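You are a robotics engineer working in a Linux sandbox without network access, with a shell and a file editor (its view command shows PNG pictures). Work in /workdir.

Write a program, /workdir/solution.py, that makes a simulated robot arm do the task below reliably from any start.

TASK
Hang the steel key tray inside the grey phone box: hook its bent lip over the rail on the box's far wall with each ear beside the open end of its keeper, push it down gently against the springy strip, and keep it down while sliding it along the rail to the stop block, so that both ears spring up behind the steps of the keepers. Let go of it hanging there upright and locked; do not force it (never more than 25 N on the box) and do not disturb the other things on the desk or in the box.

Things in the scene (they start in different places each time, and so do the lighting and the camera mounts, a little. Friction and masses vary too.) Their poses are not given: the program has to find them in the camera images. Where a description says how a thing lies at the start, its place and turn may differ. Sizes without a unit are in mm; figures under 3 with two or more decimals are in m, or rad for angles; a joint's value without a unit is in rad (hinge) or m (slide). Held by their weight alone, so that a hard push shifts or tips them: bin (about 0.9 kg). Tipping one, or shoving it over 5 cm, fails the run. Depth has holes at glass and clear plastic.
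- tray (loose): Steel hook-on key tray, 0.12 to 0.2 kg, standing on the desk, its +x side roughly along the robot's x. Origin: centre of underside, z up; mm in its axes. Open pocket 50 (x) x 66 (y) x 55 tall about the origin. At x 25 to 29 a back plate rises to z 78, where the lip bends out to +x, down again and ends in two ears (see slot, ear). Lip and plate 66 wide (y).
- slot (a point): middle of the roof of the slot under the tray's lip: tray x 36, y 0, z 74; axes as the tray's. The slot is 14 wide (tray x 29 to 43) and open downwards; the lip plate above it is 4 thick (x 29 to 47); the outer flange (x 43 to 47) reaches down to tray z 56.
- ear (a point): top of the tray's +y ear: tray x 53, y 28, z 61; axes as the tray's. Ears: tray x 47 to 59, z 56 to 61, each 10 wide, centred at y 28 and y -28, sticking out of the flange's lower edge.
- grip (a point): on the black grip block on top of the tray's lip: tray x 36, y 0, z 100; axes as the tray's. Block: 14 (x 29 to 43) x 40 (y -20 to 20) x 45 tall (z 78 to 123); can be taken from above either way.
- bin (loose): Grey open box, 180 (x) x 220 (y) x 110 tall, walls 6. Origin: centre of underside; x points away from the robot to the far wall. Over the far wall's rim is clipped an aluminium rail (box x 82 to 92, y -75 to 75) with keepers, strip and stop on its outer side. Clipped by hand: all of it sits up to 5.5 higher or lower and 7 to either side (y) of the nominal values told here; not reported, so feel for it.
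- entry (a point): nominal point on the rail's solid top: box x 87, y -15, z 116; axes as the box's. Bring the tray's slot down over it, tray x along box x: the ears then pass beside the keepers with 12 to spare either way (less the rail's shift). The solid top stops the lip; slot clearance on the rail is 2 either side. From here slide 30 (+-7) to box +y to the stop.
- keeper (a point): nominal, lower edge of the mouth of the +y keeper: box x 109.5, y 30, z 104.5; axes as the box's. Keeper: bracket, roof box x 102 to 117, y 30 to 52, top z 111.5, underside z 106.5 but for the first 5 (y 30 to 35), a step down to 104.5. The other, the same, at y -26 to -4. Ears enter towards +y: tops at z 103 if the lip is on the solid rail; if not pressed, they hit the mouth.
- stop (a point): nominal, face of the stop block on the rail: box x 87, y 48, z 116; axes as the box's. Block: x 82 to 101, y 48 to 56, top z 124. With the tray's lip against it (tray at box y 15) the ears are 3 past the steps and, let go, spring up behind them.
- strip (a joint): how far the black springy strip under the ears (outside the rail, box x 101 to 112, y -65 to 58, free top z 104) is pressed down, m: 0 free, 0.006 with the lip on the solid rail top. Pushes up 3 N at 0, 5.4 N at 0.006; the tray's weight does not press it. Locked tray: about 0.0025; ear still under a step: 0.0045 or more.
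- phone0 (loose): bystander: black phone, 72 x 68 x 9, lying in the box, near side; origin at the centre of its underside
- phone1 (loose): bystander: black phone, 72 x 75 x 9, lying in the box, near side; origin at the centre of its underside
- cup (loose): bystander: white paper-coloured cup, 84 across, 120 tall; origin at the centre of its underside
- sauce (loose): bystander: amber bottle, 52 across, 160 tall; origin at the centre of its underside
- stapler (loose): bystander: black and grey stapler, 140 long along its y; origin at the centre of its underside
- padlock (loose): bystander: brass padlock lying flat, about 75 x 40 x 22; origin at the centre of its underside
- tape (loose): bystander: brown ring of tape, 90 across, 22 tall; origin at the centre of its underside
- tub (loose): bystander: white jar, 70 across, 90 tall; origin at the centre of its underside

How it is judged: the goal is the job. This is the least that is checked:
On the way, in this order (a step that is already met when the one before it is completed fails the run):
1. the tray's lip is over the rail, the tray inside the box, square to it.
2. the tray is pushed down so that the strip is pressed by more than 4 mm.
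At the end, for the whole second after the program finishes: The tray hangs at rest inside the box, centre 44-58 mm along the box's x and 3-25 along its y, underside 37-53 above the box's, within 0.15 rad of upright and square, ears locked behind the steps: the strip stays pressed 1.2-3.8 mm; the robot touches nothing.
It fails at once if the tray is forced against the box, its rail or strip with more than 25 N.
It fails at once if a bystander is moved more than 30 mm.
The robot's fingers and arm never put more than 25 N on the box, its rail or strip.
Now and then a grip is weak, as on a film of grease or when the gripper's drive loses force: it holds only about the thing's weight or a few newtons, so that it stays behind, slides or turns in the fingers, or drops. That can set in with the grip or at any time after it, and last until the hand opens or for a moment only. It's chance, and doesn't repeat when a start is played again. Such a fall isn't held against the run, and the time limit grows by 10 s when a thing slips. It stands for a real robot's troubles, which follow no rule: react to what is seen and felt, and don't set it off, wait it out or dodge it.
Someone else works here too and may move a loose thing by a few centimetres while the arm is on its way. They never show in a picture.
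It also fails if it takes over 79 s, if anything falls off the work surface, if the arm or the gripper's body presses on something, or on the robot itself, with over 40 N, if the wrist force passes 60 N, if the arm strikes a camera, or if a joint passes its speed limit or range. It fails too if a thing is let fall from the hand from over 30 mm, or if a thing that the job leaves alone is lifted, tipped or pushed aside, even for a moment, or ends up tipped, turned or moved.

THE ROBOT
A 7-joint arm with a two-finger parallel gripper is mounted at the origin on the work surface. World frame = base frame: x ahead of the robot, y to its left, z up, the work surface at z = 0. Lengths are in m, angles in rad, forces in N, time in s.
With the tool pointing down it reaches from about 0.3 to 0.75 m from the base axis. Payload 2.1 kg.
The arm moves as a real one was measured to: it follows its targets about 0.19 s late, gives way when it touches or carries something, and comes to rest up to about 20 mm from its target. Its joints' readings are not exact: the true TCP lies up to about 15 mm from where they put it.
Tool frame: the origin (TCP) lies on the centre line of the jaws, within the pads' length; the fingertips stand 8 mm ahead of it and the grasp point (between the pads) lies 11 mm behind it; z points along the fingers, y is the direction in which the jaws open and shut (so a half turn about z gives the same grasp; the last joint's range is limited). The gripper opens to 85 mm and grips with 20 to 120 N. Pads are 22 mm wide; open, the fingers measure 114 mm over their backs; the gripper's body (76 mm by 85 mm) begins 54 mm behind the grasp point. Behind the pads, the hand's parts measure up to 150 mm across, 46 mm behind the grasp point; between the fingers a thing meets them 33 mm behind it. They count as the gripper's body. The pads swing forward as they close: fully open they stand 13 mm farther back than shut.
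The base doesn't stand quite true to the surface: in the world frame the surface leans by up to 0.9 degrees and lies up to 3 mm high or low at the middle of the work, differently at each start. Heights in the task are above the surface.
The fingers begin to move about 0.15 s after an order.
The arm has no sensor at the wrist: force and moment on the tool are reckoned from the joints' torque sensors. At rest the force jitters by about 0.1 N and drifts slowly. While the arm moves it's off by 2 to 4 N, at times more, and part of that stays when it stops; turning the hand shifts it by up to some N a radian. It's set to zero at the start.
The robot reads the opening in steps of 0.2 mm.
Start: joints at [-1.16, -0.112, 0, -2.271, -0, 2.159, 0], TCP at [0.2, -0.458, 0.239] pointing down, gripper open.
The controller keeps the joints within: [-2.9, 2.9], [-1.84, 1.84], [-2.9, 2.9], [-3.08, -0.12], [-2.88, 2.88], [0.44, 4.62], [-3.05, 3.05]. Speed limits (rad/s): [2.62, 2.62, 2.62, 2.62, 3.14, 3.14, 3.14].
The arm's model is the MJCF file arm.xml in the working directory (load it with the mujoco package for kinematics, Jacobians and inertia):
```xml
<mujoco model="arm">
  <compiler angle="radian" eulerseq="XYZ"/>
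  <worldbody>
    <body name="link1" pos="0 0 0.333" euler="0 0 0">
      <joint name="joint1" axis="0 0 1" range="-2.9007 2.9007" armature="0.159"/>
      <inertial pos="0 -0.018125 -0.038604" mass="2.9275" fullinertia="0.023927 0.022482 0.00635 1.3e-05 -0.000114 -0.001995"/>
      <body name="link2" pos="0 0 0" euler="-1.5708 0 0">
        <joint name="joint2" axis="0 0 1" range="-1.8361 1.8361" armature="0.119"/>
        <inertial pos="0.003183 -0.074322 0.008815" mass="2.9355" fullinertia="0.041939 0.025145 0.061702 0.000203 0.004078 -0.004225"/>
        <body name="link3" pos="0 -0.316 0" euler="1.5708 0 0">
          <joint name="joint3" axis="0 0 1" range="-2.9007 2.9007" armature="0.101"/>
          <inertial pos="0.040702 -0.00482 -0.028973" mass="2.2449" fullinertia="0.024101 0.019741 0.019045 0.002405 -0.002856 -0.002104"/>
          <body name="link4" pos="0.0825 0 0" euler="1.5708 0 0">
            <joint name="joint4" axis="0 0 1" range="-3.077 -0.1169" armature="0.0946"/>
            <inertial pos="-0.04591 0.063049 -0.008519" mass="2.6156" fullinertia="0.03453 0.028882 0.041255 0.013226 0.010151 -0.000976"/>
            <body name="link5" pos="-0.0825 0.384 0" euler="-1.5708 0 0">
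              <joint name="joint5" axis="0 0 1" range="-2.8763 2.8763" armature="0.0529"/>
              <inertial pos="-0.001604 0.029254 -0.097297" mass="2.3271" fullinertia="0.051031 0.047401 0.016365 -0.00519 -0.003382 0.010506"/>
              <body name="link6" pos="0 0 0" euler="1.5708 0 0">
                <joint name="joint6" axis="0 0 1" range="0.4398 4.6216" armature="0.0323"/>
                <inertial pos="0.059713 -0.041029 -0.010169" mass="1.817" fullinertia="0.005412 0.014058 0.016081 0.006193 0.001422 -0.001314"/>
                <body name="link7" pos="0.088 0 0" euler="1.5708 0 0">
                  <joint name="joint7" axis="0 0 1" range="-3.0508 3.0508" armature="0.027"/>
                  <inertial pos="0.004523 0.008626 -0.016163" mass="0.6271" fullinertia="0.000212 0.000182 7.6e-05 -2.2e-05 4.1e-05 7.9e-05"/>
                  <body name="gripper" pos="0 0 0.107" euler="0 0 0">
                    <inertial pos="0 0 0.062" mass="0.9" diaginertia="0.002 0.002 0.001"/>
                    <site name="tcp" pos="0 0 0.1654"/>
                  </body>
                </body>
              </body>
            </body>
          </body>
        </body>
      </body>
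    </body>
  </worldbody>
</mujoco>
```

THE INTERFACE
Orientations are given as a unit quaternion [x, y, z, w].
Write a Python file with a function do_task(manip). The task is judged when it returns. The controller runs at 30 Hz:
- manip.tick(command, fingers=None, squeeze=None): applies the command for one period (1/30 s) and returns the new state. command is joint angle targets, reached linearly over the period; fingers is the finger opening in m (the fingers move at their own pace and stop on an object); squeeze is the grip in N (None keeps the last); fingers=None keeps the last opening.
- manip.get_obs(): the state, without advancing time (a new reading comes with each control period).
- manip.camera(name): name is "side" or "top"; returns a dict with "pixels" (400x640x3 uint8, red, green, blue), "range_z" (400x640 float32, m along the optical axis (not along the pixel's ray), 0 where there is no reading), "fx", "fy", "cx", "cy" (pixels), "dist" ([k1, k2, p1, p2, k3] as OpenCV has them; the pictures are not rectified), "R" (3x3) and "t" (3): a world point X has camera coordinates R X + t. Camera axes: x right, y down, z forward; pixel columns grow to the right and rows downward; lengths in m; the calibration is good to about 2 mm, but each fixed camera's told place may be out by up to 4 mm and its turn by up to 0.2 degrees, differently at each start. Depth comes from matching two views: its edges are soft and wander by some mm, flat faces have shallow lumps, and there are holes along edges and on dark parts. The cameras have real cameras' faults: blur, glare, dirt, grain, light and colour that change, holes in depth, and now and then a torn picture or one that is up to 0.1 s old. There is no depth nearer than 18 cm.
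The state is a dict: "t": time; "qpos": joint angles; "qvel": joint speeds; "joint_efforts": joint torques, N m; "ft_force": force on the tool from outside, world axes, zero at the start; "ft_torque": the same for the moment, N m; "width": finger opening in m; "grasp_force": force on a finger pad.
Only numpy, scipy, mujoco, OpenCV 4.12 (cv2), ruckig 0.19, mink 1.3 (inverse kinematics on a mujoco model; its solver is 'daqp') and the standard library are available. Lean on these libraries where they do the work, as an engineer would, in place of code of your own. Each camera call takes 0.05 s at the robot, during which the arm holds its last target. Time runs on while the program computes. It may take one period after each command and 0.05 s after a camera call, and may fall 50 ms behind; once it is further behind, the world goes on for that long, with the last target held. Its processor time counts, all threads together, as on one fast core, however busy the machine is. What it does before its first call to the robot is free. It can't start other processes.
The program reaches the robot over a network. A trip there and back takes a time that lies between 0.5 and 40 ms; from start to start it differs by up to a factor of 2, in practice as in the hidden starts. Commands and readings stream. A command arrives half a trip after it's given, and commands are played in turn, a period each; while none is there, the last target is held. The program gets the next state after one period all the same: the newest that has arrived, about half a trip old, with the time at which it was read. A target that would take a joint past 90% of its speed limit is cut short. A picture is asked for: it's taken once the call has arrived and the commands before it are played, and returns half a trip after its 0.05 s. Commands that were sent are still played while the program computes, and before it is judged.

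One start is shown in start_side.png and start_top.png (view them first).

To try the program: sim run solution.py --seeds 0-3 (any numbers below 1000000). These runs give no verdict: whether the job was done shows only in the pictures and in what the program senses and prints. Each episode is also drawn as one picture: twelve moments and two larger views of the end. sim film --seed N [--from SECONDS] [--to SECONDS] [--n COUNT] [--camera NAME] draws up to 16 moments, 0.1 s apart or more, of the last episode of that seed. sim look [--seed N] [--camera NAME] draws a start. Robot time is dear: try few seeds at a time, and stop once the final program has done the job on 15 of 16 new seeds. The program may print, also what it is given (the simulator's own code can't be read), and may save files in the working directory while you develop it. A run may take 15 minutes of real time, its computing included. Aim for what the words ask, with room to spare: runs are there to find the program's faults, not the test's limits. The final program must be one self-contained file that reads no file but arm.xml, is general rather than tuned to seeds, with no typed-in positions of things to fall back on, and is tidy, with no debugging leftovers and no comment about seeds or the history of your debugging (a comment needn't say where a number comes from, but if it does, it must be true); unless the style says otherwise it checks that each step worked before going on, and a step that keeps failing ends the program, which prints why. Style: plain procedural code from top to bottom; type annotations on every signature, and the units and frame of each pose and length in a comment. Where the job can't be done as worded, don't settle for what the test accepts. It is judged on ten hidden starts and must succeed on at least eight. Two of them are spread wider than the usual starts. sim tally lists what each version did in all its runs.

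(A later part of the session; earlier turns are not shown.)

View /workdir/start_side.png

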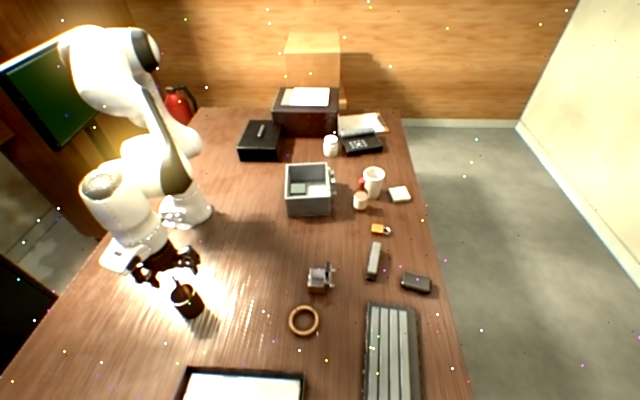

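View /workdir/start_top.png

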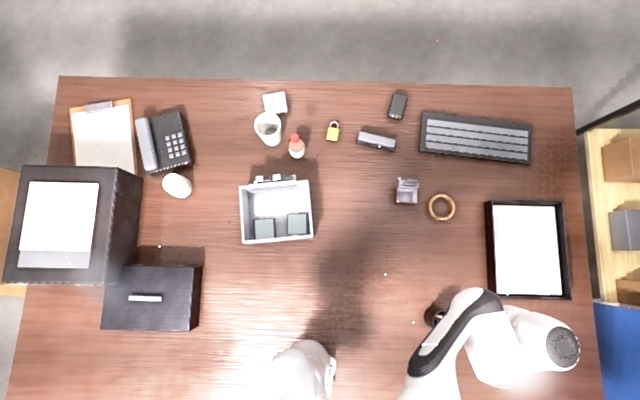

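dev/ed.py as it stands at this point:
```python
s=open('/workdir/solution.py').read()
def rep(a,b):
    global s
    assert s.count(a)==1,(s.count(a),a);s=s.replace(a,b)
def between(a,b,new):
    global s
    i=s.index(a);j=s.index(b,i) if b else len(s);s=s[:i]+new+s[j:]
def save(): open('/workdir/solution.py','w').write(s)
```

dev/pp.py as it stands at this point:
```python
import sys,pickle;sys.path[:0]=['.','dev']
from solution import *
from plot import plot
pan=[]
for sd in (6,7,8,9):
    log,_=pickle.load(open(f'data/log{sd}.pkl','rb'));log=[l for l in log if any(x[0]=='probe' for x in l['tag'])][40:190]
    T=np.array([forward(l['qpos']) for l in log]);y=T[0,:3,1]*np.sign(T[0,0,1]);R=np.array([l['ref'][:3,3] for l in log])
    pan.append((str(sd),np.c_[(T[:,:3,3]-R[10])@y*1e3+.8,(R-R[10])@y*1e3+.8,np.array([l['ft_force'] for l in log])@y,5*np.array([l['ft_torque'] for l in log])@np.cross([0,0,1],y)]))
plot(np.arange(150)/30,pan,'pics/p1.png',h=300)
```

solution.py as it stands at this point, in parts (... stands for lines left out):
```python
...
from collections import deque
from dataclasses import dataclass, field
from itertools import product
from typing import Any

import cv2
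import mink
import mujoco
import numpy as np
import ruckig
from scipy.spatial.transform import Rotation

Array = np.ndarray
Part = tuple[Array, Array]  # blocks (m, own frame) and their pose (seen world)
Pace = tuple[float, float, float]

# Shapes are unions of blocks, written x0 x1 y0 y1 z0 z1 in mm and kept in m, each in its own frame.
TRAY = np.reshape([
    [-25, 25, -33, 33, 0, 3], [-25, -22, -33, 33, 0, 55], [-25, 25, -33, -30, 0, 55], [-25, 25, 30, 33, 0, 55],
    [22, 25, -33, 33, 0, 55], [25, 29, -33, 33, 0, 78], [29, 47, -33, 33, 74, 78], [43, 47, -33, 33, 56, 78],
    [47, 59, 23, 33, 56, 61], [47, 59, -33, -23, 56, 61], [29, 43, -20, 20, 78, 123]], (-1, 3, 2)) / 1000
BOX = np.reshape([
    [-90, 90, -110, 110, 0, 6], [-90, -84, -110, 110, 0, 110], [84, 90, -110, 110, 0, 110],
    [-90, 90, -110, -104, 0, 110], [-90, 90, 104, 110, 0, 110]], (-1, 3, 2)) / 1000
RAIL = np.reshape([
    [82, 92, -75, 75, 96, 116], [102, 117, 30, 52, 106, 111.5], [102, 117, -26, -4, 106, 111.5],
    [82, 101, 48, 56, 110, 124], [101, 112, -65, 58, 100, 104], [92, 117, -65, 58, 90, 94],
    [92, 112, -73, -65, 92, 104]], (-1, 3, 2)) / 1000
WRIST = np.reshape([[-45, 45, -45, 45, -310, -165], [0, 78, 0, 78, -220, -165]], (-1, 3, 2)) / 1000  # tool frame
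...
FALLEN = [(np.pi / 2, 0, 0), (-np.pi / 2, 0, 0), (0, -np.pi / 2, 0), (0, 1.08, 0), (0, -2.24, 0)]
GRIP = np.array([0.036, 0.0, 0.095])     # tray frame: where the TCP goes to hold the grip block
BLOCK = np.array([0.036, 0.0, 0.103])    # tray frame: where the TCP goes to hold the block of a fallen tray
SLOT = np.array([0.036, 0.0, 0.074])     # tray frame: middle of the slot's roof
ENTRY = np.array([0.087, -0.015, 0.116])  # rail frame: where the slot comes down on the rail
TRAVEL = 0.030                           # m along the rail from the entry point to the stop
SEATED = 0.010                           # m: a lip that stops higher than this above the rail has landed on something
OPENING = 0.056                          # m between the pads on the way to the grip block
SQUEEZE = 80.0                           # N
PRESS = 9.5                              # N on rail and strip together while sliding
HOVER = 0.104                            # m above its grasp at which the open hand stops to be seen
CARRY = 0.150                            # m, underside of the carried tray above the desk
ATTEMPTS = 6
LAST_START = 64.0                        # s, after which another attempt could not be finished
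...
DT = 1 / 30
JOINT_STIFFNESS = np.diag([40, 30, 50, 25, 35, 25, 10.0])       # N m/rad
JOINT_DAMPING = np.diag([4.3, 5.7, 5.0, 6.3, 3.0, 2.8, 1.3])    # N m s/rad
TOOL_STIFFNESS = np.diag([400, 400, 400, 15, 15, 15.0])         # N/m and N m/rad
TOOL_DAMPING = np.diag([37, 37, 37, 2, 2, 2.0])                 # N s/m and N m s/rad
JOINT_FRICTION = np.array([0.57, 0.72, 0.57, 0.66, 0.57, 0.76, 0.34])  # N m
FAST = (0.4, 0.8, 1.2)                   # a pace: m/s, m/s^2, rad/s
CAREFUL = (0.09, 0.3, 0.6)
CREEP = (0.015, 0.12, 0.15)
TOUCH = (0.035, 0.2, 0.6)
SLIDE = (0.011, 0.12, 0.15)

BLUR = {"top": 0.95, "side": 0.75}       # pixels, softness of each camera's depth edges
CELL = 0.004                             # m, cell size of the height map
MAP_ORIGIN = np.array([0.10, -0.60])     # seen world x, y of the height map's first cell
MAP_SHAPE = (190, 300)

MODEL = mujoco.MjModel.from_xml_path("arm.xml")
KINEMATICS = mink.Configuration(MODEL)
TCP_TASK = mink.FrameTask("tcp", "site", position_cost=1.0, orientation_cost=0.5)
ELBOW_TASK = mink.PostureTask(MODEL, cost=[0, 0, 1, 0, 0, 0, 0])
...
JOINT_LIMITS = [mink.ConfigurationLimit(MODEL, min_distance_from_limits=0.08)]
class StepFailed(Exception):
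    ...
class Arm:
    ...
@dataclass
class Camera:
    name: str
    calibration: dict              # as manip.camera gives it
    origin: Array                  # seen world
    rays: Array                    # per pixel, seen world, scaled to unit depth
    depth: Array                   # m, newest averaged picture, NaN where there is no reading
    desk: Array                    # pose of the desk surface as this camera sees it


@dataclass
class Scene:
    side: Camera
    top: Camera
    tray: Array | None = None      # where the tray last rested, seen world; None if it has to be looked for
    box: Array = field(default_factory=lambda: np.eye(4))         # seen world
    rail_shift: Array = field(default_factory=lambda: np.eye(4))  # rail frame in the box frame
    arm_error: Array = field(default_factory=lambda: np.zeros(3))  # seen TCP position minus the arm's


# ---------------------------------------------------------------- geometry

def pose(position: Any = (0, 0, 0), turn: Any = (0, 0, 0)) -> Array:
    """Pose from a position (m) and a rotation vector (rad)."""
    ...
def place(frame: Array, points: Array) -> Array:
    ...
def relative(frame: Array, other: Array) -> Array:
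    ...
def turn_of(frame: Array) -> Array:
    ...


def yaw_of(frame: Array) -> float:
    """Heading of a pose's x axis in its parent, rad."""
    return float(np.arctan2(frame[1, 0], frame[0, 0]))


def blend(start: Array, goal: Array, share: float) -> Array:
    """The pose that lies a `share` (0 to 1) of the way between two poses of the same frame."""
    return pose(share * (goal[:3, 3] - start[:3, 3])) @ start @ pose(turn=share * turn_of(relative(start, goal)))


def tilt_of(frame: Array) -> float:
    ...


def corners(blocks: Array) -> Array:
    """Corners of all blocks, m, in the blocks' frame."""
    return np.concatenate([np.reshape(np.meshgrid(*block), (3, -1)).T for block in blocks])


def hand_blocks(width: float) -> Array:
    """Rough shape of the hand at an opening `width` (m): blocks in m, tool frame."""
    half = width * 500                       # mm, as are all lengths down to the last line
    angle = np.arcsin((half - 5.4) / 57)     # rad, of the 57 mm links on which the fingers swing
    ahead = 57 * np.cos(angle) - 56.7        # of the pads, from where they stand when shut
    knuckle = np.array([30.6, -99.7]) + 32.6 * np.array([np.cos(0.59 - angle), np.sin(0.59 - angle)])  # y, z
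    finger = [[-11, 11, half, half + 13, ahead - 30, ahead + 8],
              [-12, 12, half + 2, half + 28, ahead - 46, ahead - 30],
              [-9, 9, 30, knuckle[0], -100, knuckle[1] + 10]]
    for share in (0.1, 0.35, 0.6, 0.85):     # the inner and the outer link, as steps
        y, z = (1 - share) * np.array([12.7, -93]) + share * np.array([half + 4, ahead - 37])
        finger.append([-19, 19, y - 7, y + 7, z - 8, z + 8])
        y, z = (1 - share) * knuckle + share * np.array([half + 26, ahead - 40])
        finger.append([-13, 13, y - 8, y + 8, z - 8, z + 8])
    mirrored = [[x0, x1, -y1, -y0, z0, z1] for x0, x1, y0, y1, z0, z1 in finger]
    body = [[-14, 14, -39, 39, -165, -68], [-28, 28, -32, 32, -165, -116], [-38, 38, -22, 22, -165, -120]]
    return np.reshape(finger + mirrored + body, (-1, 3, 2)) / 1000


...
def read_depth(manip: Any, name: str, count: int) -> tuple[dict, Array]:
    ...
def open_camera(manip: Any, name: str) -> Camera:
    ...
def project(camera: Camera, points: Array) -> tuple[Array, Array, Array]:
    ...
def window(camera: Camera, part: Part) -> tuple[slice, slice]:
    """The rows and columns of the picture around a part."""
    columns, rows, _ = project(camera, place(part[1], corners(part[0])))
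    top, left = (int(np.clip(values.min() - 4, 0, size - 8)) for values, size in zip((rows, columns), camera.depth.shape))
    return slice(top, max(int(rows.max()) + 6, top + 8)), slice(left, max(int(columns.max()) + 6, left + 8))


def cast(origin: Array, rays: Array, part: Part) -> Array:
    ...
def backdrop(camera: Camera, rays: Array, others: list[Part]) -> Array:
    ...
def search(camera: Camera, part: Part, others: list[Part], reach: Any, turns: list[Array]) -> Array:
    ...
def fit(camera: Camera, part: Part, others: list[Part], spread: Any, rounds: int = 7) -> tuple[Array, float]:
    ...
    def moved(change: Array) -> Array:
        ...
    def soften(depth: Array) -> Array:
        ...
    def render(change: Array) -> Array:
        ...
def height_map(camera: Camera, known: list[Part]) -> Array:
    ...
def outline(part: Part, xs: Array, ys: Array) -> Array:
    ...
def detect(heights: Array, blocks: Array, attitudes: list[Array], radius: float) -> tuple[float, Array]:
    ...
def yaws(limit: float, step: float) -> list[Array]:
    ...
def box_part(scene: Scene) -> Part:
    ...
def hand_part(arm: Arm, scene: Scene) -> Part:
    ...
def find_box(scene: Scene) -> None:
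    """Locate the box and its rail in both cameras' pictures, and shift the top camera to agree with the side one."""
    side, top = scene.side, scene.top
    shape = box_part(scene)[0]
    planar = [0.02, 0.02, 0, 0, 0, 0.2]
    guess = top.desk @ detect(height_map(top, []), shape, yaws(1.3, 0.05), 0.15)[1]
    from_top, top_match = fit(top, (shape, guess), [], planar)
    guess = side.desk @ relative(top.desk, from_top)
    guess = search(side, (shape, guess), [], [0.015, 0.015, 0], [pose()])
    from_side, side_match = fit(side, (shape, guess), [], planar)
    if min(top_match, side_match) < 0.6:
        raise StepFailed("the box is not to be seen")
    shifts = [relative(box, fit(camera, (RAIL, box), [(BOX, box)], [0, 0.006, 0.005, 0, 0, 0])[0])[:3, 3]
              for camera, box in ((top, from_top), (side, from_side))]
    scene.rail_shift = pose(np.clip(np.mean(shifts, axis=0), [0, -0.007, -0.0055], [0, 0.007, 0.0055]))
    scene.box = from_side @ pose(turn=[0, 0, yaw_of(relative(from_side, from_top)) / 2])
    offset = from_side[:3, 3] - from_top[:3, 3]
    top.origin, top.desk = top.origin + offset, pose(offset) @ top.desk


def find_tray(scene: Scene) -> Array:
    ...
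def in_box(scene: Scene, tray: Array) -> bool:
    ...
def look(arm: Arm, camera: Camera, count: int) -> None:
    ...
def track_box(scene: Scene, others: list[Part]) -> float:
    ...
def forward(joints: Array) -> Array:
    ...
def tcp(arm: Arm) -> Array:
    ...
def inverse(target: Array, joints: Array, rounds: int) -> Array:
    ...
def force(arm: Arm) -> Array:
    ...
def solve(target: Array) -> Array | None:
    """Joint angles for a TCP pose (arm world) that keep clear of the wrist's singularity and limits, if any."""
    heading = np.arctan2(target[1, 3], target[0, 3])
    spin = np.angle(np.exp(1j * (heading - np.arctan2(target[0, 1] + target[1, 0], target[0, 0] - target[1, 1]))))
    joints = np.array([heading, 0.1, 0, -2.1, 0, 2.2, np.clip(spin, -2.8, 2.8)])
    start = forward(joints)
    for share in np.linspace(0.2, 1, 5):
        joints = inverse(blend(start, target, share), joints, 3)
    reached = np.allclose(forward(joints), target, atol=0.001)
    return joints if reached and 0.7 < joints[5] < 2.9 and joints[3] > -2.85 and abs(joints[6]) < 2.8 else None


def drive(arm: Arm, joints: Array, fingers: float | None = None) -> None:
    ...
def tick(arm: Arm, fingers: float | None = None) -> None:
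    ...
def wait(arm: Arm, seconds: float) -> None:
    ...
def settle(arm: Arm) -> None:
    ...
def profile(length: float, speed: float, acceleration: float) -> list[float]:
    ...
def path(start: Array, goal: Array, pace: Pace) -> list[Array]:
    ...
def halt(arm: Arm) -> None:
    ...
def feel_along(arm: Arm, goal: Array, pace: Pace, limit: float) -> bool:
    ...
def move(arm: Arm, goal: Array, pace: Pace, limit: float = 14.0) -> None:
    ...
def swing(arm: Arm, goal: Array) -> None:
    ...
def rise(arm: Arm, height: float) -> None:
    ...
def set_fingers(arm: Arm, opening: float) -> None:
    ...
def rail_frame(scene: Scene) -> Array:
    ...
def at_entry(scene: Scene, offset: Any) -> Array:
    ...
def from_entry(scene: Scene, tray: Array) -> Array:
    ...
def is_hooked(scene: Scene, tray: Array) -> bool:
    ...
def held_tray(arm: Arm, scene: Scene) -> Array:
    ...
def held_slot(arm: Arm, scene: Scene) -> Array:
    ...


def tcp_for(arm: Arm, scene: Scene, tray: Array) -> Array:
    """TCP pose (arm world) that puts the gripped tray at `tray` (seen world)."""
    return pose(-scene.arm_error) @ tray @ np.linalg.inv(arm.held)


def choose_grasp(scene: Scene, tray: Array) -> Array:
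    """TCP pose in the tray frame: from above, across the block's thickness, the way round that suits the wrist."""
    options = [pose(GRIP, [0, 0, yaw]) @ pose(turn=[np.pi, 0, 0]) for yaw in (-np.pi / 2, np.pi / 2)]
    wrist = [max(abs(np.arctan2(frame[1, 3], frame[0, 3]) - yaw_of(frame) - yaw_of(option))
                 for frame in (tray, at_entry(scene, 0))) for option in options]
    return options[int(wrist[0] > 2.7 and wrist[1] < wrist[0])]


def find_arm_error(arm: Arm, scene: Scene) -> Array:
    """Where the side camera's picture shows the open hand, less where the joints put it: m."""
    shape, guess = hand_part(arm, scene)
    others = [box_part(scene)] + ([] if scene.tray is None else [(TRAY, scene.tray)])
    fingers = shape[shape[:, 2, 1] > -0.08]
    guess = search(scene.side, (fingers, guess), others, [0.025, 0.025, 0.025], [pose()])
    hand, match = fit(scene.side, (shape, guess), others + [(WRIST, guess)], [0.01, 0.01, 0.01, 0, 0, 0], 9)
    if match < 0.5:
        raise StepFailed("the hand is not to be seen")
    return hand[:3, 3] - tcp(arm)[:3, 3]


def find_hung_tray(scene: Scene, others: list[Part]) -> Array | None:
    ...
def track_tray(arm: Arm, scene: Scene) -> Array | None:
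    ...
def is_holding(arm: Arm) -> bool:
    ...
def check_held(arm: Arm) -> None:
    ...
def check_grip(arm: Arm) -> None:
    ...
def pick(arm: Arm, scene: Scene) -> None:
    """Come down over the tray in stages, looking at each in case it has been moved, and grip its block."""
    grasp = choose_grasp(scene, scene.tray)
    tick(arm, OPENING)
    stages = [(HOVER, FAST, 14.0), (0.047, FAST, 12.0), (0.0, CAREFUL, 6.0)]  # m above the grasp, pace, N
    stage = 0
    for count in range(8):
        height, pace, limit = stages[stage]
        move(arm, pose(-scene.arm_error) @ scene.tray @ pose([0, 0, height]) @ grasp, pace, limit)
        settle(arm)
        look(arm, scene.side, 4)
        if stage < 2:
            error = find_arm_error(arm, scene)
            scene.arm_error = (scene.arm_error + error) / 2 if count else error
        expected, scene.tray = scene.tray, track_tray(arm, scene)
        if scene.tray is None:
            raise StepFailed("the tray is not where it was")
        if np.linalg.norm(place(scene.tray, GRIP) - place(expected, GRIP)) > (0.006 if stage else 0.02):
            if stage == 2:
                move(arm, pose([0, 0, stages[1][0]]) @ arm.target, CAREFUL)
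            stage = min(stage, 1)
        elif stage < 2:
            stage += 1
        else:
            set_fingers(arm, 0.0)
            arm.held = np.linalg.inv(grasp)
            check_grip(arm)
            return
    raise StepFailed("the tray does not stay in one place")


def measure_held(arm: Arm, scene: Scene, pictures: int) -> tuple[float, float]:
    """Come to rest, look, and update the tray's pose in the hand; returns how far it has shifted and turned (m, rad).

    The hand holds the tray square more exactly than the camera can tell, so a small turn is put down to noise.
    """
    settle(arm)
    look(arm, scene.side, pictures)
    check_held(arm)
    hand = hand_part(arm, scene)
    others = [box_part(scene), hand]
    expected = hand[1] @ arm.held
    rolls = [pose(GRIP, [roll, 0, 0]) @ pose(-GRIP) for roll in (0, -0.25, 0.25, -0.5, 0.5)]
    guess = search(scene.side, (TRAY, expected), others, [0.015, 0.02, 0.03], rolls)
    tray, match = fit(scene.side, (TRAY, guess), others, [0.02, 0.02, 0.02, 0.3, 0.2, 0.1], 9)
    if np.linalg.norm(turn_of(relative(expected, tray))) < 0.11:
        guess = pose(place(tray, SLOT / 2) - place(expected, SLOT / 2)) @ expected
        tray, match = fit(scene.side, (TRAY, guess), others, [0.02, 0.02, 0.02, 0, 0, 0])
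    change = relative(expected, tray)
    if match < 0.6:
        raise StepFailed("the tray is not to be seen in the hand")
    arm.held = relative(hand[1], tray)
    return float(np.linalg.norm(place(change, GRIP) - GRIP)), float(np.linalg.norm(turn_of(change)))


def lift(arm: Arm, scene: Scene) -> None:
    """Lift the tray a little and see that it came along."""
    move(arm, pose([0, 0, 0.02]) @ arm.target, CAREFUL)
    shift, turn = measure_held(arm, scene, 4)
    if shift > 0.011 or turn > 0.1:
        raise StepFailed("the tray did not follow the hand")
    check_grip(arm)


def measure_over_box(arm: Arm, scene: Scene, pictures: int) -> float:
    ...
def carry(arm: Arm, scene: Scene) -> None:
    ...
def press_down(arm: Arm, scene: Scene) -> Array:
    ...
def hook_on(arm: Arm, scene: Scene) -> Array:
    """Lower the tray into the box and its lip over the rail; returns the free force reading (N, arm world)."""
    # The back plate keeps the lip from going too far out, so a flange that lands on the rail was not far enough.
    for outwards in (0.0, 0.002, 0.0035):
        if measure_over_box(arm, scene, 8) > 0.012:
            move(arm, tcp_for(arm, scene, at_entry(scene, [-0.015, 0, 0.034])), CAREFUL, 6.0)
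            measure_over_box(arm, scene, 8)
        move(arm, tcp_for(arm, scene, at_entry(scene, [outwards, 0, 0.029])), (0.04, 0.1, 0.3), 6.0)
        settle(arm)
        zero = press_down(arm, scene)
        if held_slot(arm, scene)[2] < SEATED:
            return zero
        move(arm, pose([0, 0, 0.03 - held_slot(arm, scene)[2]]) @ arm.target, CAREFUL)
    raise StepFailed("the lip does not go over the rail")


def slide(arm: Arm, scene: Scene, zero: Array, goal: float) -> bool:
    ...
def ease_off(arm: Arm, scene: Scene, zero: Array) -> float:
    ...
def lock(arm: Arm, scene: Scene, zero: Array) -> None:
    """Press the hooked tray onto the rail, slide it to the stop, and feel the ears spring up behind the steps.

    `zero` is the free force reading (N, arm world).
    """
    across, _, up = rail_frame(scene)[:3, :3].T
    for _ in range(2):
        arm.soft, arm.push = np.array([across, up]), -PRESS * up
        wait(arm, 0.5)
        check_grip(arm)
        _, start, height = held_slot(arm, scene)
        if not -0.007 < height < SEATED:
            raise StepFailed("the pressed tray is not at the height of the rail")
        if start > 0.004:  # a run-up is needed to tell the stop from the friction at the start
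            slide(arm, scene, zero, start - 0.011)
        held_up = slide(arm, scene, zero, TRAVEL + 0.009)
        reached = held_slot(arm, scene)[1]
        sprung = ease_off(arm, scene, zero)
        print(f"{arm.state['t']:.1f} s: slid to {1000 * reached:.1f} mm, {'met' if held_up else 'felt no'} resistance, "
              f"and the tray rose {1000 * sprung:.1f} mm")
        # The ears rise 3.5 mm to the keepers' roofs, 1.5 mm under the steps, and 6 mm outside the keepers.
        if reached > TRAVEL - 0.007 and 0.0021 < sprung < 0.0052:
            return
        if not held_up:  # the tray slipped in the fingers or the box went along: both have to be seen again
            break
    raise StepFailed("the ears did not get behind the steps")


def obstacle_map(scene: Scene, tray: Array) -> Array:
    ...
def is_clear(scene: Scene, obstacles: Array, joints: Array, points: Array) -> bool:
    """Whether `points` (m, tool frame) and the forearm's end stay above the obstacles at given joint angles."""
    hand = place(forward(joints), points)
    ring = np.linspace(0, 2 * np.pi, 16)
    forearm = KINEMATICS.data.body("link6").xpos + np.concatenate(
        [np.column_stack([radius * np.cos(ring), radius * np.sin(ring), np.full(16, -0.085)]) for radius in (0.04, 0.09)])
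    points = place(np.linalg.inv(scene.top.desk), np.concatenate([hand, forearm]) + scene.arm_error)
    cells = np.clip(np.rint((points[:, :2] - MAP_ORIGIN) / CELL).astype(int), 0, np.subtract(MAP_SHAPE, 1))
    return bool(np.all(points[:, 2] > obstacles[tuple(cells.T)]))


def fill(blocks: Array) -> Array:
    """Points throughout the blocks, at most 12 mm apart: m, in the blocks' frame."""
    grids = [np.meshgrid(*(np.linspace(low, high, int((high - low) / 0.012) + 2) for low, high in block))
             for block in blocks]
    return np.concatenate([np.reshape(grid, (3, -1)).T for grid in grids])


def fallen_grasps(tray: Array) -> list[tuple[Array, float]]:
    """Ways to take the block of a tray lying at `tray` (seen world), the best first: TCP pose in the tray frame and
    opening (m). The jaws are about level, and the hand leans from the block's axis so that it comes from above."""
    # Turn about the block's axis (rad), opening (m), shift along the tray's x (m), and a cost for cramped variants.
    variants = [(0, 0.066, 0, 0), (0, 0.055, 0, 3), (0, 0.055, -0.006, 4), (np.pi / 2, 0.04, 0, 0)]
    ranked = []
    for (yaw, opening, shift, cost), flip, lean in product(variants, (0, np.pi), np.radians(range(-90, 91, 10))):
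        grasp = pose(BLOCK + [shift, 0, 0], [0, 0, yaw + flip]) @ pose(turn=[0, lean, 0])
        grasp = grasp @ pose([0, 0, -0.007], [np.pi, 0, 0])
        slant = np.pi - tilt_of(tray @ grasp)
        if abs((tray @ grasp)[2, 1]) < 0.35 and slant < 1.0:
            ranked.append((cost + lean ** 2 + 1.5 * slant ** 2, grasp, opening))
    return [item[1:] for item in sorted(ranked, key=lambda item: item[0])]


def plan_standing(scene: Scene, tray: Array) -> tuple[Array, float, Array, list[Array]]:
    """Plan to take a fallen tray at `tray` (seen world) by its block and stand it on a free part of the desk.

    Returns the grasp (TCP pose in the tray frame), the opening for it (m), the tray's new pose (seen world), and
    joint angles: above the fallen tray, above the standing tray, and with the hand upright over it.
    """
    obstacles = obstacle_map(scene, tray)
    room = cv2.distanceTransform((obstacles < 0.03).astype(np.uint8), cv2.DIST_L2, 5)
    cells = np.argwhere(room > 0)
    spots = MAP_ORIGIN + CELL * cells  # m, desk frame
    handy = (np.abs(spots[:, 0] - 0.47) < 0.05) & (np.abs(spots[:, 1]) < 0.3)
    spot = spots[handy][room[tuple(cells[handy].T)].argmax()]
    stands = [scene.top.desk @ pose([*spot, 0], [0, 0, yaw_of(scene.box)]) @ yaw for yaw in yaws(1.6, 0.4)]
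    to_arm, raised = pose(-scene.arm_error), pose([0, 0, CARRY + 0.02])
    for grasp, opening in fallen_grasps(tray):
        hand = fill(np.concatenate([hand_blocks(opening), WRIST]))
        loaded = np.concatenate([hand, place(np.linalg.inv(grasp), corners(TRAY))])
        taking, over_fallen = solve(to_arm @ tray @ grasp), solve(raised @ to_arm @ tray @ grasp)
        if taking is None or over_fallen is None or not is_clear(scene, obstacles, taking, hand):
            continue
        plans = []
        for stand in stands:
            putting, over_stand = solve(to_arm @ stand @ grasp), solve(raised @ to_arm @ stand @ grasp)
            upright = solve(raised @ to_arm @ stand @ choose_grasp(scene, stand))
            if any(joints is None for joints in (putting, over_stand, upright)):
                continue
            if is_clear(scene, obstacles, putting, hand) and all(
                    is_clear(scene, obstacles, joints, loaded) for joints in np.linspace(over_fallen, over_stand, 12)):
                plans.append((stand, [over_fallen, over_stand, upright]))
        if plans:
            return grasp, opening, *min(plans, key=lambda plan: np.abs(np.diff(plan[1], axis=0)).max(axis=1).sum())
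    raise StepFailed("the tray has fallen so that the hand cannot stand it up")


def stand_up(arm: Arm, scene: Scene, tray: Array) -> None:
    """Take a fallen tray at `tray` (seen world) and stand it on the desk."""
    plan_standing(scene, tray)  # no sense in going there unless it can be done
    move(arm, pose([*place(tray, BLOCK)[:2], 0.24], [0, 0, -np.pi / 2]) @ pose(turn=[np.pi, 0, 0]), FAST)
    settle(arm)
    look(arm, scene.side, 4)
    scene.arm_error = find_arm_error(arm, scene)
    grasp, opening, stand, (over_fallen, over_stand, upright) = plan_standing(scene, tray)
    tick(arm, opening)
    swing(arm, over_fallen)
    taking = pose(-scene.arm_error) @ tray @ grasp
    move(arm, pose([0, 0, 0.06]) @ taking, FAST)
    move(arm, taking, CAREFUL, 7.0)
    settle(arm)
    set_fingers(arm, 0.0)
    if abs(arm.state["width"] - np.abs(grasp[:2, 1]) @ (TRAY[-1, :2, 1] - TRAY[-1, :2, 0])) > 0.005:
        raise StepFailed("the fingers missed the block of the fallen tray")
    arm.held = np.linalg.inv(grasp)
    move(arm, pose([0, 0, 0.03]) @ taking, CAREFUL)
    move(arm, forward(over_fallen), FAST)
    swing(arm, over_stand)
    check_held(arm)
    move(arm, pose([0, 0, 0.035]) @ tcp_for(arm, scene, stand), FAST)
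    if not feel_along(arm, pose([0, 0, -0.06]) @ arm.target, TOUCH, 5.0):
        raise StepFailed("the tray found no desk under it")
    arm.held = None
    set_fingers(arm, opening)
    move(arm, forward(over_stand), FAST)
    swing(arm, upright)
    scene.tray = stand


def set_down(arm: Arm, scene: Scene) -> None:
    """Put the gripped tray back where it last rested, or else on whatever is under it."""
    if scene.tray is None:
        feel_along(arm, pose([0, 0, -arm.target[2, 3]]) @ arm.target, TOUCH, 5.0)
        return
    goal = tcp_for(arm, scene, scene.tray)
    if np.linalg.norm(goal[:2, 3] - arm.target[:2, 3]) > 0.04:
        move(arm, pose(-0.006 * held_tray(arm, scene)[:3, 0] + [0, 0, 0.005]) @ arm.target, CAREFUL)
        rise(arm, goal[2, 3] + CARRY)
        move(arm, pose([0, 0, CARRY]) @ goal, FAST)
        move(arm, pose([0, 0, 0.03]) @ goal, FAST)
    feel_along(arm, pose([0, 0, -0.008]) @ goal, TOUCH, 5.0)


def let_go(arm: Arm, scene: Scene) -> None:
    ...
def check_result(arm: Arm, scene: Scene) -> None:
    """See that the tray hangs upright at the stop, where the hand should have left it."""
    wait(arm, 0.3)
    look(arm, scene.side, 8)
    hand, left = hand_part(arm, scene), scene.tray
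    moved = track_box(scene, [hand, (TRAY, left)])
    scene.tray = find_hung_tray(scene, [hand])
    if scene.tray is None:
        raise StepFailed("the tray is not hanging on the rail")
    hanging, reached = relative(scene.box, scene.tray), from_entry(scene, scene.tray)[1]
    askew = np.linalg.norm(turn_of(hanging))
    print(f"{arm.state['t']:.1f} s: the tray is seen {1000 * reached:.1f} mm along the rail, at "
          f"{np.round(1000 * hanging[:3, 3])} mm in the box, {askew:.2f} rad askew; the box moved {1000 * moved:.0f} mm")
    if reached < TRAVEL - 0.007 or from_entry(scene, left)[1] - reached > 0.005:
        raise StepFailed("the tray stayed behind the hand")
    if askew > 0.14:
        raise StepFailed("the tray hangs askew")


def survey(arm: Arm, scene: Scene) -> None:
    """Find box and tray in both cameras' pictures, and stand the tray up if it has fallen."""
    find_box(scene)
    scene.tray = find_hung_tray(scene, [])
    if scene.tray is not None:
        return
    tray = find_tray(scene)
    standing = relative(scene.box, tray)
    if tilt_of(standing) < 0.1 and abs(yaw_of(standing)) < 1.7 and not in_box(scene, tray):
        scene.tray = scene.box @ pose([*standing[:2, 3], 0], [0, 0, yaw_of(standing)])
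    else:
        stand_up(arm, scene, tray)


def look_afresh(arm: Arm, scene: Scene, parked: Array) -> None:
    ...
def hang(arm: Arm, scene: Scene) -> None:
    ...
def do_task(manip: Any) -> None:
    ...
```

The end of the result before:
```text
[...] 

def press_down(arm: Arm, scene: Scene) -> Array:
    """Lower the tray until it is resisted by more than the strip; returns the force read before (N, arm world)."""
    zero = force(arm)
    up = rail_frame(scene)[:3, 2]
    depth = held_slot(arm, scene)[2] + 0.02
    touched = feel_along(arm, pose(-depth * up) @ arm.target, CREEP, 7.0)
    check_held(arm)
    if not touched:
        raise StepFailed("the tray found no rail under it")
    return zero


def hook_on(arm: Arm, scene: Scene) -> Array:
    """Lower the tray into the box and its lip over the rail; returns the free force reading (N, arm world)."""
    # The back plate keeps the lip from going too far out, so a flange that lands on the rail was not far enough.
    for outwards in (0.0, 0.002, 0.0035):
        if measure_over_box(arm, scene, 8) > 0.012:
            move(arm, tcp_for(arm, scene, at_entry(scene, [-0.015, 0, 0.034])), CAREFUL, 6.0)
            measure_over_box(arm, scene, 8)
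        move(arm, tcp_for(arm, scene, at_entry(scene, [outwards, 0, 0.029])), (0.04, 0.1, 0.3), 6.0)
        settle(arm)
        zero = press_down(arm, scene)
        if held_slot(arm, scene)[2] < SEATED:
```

```bash
cd /workdir; python - <<'E'
import sys,re;sys.path.insert(0,'dev')
from ed import *
import ed
between("def choose_grasp(","def find_arm_error(",'''def choose_grasp(scene: Scene, tray: Array, hand_yaw: float) -> Array:
    """TCP pose in the tray frame for a tray at `tray` (seen world): from above, across the block's thickness.

    Of the two ways round, it is the one nearer `hand_yaw` (rad) unless the last joint would come near its limit.
    """
    entry = at_entry(scene, 0)  # seen world
    ranked = []
    for yaw in (-np.pi / 2, np.pi / 2):
        turn = wrapped(yaw_of(tray) + yaw - hand_yaw)
        at_tray = heading_of(tray) - hand_yaw - turn  # rad, last joint
        at_rail = heading_of(entry) - hand_yaw - turn - yaw_of(relative(tray, entry))
        ranked.append((max(abs(at_tray), abs(at_rail), 2.7), abs(turn), yaw))
    return pose(GRIP, [0, 0, min(ranked)[2]]) @ pose(turn=[np.pi, 0, 0])


''')
rep("choose_grasp(scene, scene.tray)","choose_grasp(scene, scene.tray, arm.joints[-1][0] - arm.joints[-1][6])  # tray frame")
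rep("choose_grasp(scene, stand))","choose_grasp(scene, stand, -np.pi / 2))")
rep("def blend(",'''def heading_of(frame: Array) -> float:
    """Bearing of a world pose's position from the robot's base, rad."""
    return float(np.arctan2(frame[1, 3], frame[0, 3]))


def wrapped(angle: float) -> float:
    """The same angle within half a turn of zero, rad."""
    return float((angle + np.pi) % (2 * np.pi) - np.pi)


def blend(''')
rep('''    heading = np.arctan2(target[1, 3], target[0, 3])
    spin = np.angle(np.exp(1j * (heading - np.arctan2(target[0, 1] + target[1, 0], target[0, 0] - target[1, 1]))))
    joints = np.array([heading, 0.1, 0, -2.1, 0, 2.2, np.clip(spin, -2.8, 2.8)])
''','''    yaw = np.arctan2(target[0, 1] + target[1, 0], target[0, 0] - target[1, 1])  # of the nearest downward pose
    spin = np.clip(wrapped(heading_of(target) - yaw), -2.8, 2.8)
    joints = np.array([heading_of(target), 0.1, 0, -2.1, 0, 2.2, spin])
''')
rep("    The hand holds the tray square more exactly than the camera can tell, so a small turn is put down to noise.\n","    The flat pads let it turn only about the tray's x axis, and a small turn is put down to the camera's noise.\n")
rep('''[0.02, 0.02, 0.02, 0.3, 0.2, 0.1], 9)
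    if np.linalg.norm(turn_of(relative(expected, tray))) < 0.11:''','''[0.02, 0.02, 0.02, 0.3, 0, 0], 9)
    if np.linalg.norm(turn_of(relative(expected, tray))) < 0.1:''')
rep("turn > 0.1:","turn > 0.05:")
rep("    expected = hand[1] @ arm.held\n","    expected = hand[1] @ arm.held  # seen world, as are the guess and the result\n")
# move fill() next to corners()
i=ed.s.index("def fill(");j=ed.s.index("def fallen_grasps(");f=ed.s[i:j];ed.s=ed.s[:i]+ed.s[j:];rep("def hand_blocks(",f+"def hand_blocks(")
for a in("position","turn","reach","spread","offset"):ed.s=ed.s.replace(f"{a}: Any",f"{a}: ArrayLike")
rep("from scipy.spatial","from numpy.typing import ArrayLike\nfrom scipy.spatial")
rep("    top, left = (int(np.clip(values.min() - 4, 0, size - 8)) for values, size in zip((rows, columns), camera.depth.shape))\n","    top, left = np.clip([rows.min() - 4, columns.min() - 4], 0, np.subtract(camera.depth.shape, 8)).astype(int)\n")
rep('''    forearm = KINEMATICS.data.body("link6").xpos + np.concatenate(
        [np.column_stack([radius * np.cos(ring), radius * np.sin(ring), np.full(16, -0.085)]) for radius in (0.04, 0.09)])
''','''    disc = [[radius * np.cos(angle), radius * np.sin(angle), -0.085] for radius in (0.04, 0.09) for angle in ring]
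    forearm = KINEMATICS.data.body("link6").xpos + disc  # m, arm world, as is the hand
''')
rep('''f"{np.round(1000 * hanging[:3, 3])} mm in the box, {askew:.2f} rad askew; the box moved {1000 * moved:.0f} mm")''','''f"{np.round(1000 * hanging[:3, 3])} mm in the box, {askew:.2f} rad askew; box moved {1000 * moved:.0f} mm")''')
rep("    hand, left = hand_part(arm, scene), scene.tray\n","    hand, left = hand_part(arm, scene), scene.tray  # seen world\n")
rep("    hanging, reached = relative(scene.box, scene.tray), from_entry(scene, scene.tray)[1]\n","    hanging = relative(scene.box, scene.tray)   # box frame\n    reached = from_entry(scene, scene.tray)[1]  # m along the rail\n")
rep("    taking = pose(-scene.arm_error) @ tray @ grasp\n","    taking = pose(-scene.arm_error) @ tray @ grasp  # arm world\n")
rep("    goal = tcp_for(arm, scene, scene.tray)\n","    goal = tcp_for(arm, scene, scene.tray)  # arm world\n")
rep("    standing = relative(scene.box, tray)\n","    standing = relative(scene.box, tray)  # box frame\n")
rep("        _, start, height = held_slot(arm, scene)\n","        _, start, height = held_slot(arm, scene)  # m from the entry point, rail frame\n")
rep("    for outwards in (0.0, 0.002, 0.0035):\n","    for outwards in (0.0, 0.002, 0.0035):  # m along the rail frame's x\n")
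rep("    planar = [0.02, 0.02, 0, 0, 0, 0.2]\n","    planar = [0.02, 0.02, 0, 0, 0, 0.2]  # m and rad; the poses below are in the seen world\n")
rep("# seen world x, y of the height map's first cell","# m, desk frame: x, y of the height map's first cell")
rep("desk: Array                    # pose of the desk surface as this camera sees it","desk: Array                    # the desk frame (z = 0 on the surface) as this camera sees it, seen world")
rep("# seen TCP position minus the arm's","# m, seen TCP position minus the arm's")
rep('''    plan_standing(scene, tray)  # no sense in going there unless it can be done
''','''    plan_standing(scene, tray)  # fails at once if it cannot be done; redone below with the arm's error measured there
''')
save()
E
awk 'length>120' solution.py
cat > dev/t6.py <<'E'
import sys,pickle;sys.path[:0]=['.','dev']
from solution import *
import solution as S
rng=np.random.default_rng(1)
for sd in (0,1,3,4,6,7,8,9,12,14):
    _,sh=pickle.load(open(f'data/log{sd}.pkl','rb'));S.read_depth=lambda m,n,c:(lambda s:(s['pic'],s['depth']))(sh[n=='top']);sc=Scene(open_camera(0,'side'),open_camera(0,'top'));find_box(sc);B=sc.box;T=find_tray(sc)
    s=[x for x in sh if x['obs']['width']<.02 and forward(x['obs']['qpos'])[2,3]>.2][0];sc.side.depth=s['depth'];arm=Arm(0,s['obs'],0,0);out=[]
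    for k in range(4):
        a=rng.uniform(0,6.3);sc.box=B@pose([.045*np.cos(a),.045*np.sin(a),0],[0,0,rng.uniform(-.25,.25)]);track_box(sc,[hand_part(arm,sc)]);out.append(round(np.linalg.norm(place(relative(B,sc.box),ENTRY)-ENTRY)*1e3,1))
    print(sd,np.array(out),round(yaw_of(choose_grasp(sc,T,-1.16)),2))
E
python dev/t6.py; sim run solution.py --seeds 1000-1003
```

```text
0 [0.7 0.6 0.8 0.7] -1.57
1 [0.6 0.4 0.6 3.7] -1.57
3 [0.5 0.2 0.1 0.7] -1.57
4 [0.7 0.7 0.7 0.7] -1.57
6 [0.5 0.6 0.6 0.6] -1.57
7 [0.6 0.6 0.4 0.4] -1.57
8 [0.5 0.7 1.  1. ] -1.57
9 [0.9 0.9 0.7 0.8] -1.57
12 [0.5 0.3 0.5 0.2] -1.57
14 [0.9 0.8 0.8 0.9] -1.57
seed 1000: ran (42.06 s, 1.56 s of it while the program computed)
  peaks (forces smoothed over 0.04 s; joint_speed as a share of its limit): {'wrist_N': 10.51, 'joint_speed': 0.43}; upsets: ['tray was moved 30 mm at 3.2 s']
  printed:
    11.7 s: the grip is weak
    38.2 s: slid to 29.7 mm, met resistance, and the tray rose 4.0 mm
    40.6 s: the tray is seen 29.5 mm along the rail, at [55. 19. 38.] mm in the box, 0.04 rad askew; box moved 0 mm
    40.6 s: the tray hangs locked on the rail
seed 1001: ran (31.02 s, 1.11 s of it while the program computed)
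  peaks (forces smoothed over 0.04 s; joint_speed as a share of its limit): {'wrist_N': 10.24, 'joint_speed': 0.42}; upsets: ['tray was moved 31 mm at 2.6 s']
  printed:
    27.2 s: slid to 26.9 mm, met resistance, and the tray rose 4.0 mm
    29.6 s: the tray is seen 27.4 mm along the rail, at [52. 11. 42.] mm in the box, 0.05 rad askew; box moved 1 mm
    29.6 s: the tray hangs locked on the rail
seed 1002: ran (29.93 s, 1.22 s of it while the program computed)
  peaks (forces smoothed over 0.04 s; joint_speed as a share of its limit): {'wrist_N': 9.76, 'joint_speed': 0.49}
  printed:
    26.1 s: slid to 30.1 mm, met resistance, and the tray rose 3.4 mm
    28.5 s: the tray is seen 29.8 mm along the rail, at [50. 16. 44.] mm in the box, 0.03 rad askew; box moved 0 mm
    28.5 s: the tray hangs locked on the rail
seed 1003: ran (31.62 s, 1.14 s of it while the program computed)
  peaks (forces smoothed over 0.04 s; joint_speed as a share of its limit): {'wrist_N': 8.51, 'joint_speed': 0.47}; upsets: ['tray was moved 34 mm at 2.3 s']
  printed:
    27.8 s: slid to 30.1 mm, met resistance, and the tray rose 4.0 mm
    30.2 s: the tray is seen 31.3 mm along the rail, at [52. 14. 45.] mm in the box, 0.07 rad askew; box moved 1 mm
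    30.2 s: the tray hangs locked on the rail
seed 1000 drawn, picture: /workdir/pics/film_34_1000.png
seed 1001 drawn, picture: /workdir/pics/film_34_1001.png
seed 1002 drawn, picture: /workdir/pics/film_34_1002.png
seed 1003 drawn, picture: /workdir/pics/film_34_1003.png
4 run
```

```bash
cd /workdir; sim run solution.py --seeds 1004-1009 | grep -v drawn; sim run solution.py --seeds 1010-1015 | grep -v drawn
```

```text
seed 1004: ran (30.41 s, 1.09 s of it while the program computed)
  peaks (forces smoothed over 0.04 s; joint_speed as a share of its limit): {'wrist_N': 9.33, 'joint_speed': 0.39}; upsets: ['tray was moved 32 mm at 2.5 s']
  printed:
    26.6 s: slid to 30.3 mm, met resistance, and the tray rose 3.8 mm
    29.0 s: the tray is seen 32.8 mm along the rail, at [56. 19. 46.] mm in the box, 0.04 rad askew; box moved 1 mm
    29.0 s: the tray hangs locked on the rail
seed 1005: ran (30.12 s, 1.0 s of it while the program computed)
  peaks (forces smoothed over 0.04 s; joint_speed as a share of its limit): {'wrist_N': 8.37, 'joint_speed': 0.4}
  printed:
    26.3 s: slid to 29.7 mm, met resistance, and the tray rose 3.6 mm
    28.7 s: the tray is seen 32.6 mm along the rail, at [53. 12. 44.] mm in the box, 0.06 rad askew; box moved 0 mm
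    28.7 s: the tray hangs locked on the rail
seed 1006: ran (32.16 s, 1.27 s of it while the program computed)
  peaks (forces smoothed over 0.04 s; joint_speed as a share of its limit): {'wrist_N': 10.71, 'joint_speed': 0.47}; upsets: ['tray was moved 27 mm at 3.1 s']
  printed:
    28.3 s: slid to 28.4 mm, met resistance, and the tray rose 3.3 mm
    30.7 s: the tray is seen 27.0 mm along the rail, at [51.  9. 42.] mm in the box, 0.02 rad askew; box moved 1 mm
    30.7 s: the tray hangs locked on the rail
seed 1007: ran (31.39 s, 1.17 s of it while the program computed)
  peaks (forces smoothed over 0.04 s; joint_speed as a share of its limit): {'wrist_N': 10.33, 'joint_speed': 0.46}; upsets: ['tray was moved 19 mm at 2.9 s']
  printed:
    27.6 s: slid to 31.2 mm, met resistance, and the tray rose 3.6 mm
    30.0 s: the tray is seen 30.3 mm along the rail, at [52. 21. 47.] mm in the box, 0.01 rad askew; box moved 0 mm
    30.0 s: the tray hangs locked on the rail
seed 1008: ran (31.04 s, 1.21 s of it while the program computed)
  peaks (forces smoothed over 0.04 s; joint_speed as a share of its limit): {'wrist_N': 9.91, 'joint_speed': 0.48}; upsets: ['tray was moved 19 mm at 2.9 s']
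  printed:
    27.2 s: slid to 28.5 mm, met resistance, and the tray rose 3.4 mm
    29.6 s: the tray is seen 28.2 mm along the rail, at [53.  9. 43.] mm in the box, 0.04 rad askew; box moved 0 mm
    29.6 s: the tray hangs locked on the rail
seed 1009: ran (32.34 s, 1.12 s of it while the program computed)
  peaks (forces smoothed over 0.04 s; joint_speed as a share of its limit): {'wrist_N': 9.18, 'joint_speed': 0.4}; upsets: ['tray was moved 32 mm at 2.4 s']
  printed:
    28.5 s: slid to 30.9 mm, met resistance, and the tray rose 3.3 mm
    30.9 s: the tray is seen 33.6 mm along the rail, at [53. 20. 43.] mm in the box, 0.05 rad askew; box moved 0 mm
    30.9 s: the tray hangs locked on the rail
6 run
seed 1010: ran (30.49 s, 1.09 s of it while the program computed)
  peaks (forces smoothed over 0.04 s; joint_speed as a share of its limit): {'wrist_N': 9.62, 'joint_speed': 0.41}
  printed:
    26.7 s: slid to 28.0 mm, met resistance, and the tray rose 3.8 mm
    29.1 s: the tray is seen 28.6 mm along the rail, at [52.  9. 41.] mm in the box, 0.04 rad askew; box moved 0 mm
    29.1 s: the tray hangs locked on the rail
seed 1011: ran (34.14 s, 1.34 s of it while the program computed)
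  peaks (forces smoothed over 0.04 s; joint_speed as a share of its limit): {'wrist_N': 9.91, 'joint_speed': 0.44}; upsets: ['tray was moved 32 mm at 3.4 s']
  printed:
    30.3 s: slid to 30.2 mm, met resistance, and the tray rose 3.9 mm
    32.7 s: the tray is seen 29.4 mm along the rail, at [52. 18. 45.] mm in the box, 0.02 rad askew; box moved 0 mm
    32.7 s: the tray hangs locked on the rail
seed 1012: ran (39.45 s, 1.32 s of it while the program computed)
  peaks (forces smoothed over 0.04 s; joint_speed as a share of its limit): {'wrist_N': 7.52, 'joint_speed': 0.47}
  printed:
    10.3 s: the tray did not follow the hand
    35.6 s: slid to 27.7 mm, met resistance, and the tray rose 3.4 mm
    38.0 s: the tray is seen 28.3 mm along the rail, at [52.  8. 43.] mm in the box, 0.03 rad askew; box moved 0 mm
    38.0 s: the tray hangs locked on the rail
seed 1013: ran (40.45 s, 1.39 s of it while the program computed)
  peaks (forces smoothed over 0.04 s; joint_speed as a share of its limit): {'wrist_N': 9.01, 'joint_speed': 0.32}; upsets: ['tray was moved 30 mm at 2.4 s']
  printed:
    11.2 s: the tray did not follow the hand
    36.7 s: slid to 26.1 mm, met resistance, and the tray rose 3.5 mm
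    39.0 s: the tray is seen 28.1 mm along the rail, at [52.  8. 40.] mm in the box, 0.04 rad askew; box moved 1 mm
    39.0 s: the tray hangs locked on the rail
seed 1014: ran (31.2 s, 1.1 s of it while the program computed)
  peaks (forces smoothed over 0.04 s; joint_speed as a share of its limit): {'wrist_N': 9.63, 'joint_speed': 0.43}
  printed:
    27.4 s: slid to 32.0 mm, met resistance, and the tray rose 3.4 mm
    29.8 s: the tray is seen 31.7 mm along the rail, at [52. 19. 47.] mm in the box, 0.04 rad askew; box moved 0 mm
    29.8 s: the tray hangs locked on the rail
seed 1015: ran (33.22 s, 1.32 s of it while the program computed)
  peaks (forces smoothed over 0.04 s; joint_speed as a share of its limit): {'wrist_N': 10.25, 'joint_speed': 0.46}; upsets: ['tray was moved 29 mm at 3.2 s']
  printed:
    29.4 s: slid to 29.5 mm, met resistance, and the tray rose 3.6 mm
    31.8 s: the tray is seen 30.2 mm along the rail, at [51. 17. 47.] mm in the box, 0.04 rad askew; box moved 0 mm
    31.8 s: the tray hangs locked on the rail
6 run
```

```bash
cd /workdir; sim tally solution.py; grep -n "print(\|seed" solution.py; ls pics | grep 101[23]; rm -rf data __pycache__; cp $(ls pics/film_*_1013.png) /tmp/f.png
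```

View /tmp/f.png

```text
version 1, dev/cap.py: 6 runs, on seeds 0-5; peak wrist force 0 N, highest fall 0 mm, largest shift of a thing to be left alone 0 mm
version 2, dev/exp1.py: 2 runs, on seeds 0-1; peak wrist force 13 N, highest fall 3 mm, largest shift of a thing to be left alone 0 mm
version 3, dev/rec_run.py: 6 runs, on seeds 0-5; peak wrist force 11 N, highest fall 0 mm, largest shift of a thing to be left alone 11 mm
version 4, dev/fault1.py: 4 runs, on seeds 6-9; peak wrist force 12 N, highest fall 1 mm, largest shift of a thing to be left alone 4 mm
version 5, dev/fault2.py: 4 runs, on seeds 10-13; peak wrist force 10 N, highest fall 124 mm, largest shift of a thing to be left alone 1 mm
version 6, dev/fault2.py: 4 runs, on seeds 14-17; peak wrist force 10 N, highest fall 111 mm, largest shift of a thing to be left alone 2 mm
version 7, dev/f2_45.py: 1 runs, on seeds 12; peak wrist force 10 N, highest fall 124 mm, largest shift of a thing to be left alone 0 mm
version 8, dev/f2_98.py: 1 runs, on seeds 13; peak wrist force 9 N, highest fall 60 mm, largest shift of a thing to be left alone 1 mm
version 9, dev/f2_160.py: 1 runs, on seeds 15; peak wrist force 10 N, highest fall 44 mm, largest shift of a thing to be left alone 2 mm
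version 10, dev/f2_60.py: 1 runs, on seeds 18; peak wrist force 3 N, highest fall 123 mm, largest shift of a thing to be left alone 0 mm
version 11, solution.py as it stands: 16 runs, on seeds 1000-1015; peak wrist force 11 N, highest fall 0 mm, largest shift of a thing to be left alone 1 mm
884:        print(f"{arm.state['t']:.1f} s: slid to {1000 * reached:.1f} mm, {'met' if held_up else 'felt no'} resistance, "
1041:    print(f"{arm.state['t']:.1f} s: the tray is seen {1000 * reached:.1f} mm along the rail, at "
1103:            print(f"{arm.state['t']:.1f} s: the tray hangs locked on the rail")
1106:            print(f"{arm.state['t']:.1f} s: {failure}")
1110:            print(f"giving up: {failure} while letting go")
1113:            print("giving up: there is no time for another attempt")
1115:    print(f"giving up: {ATTEMPTS} attempts have failed")
film_46_1012.png
film_46_1013.png
```

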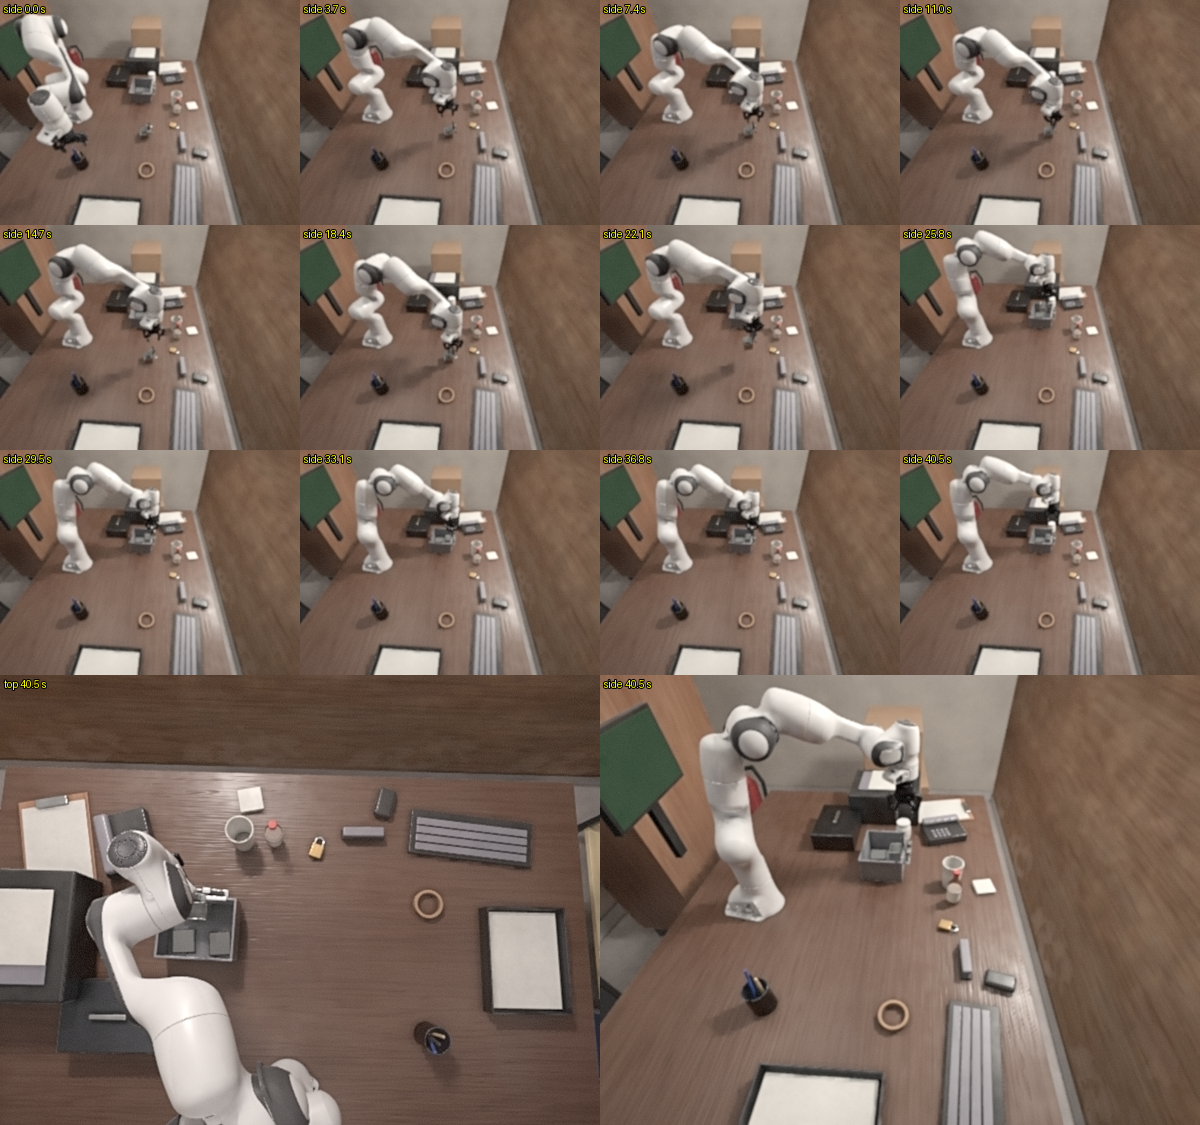

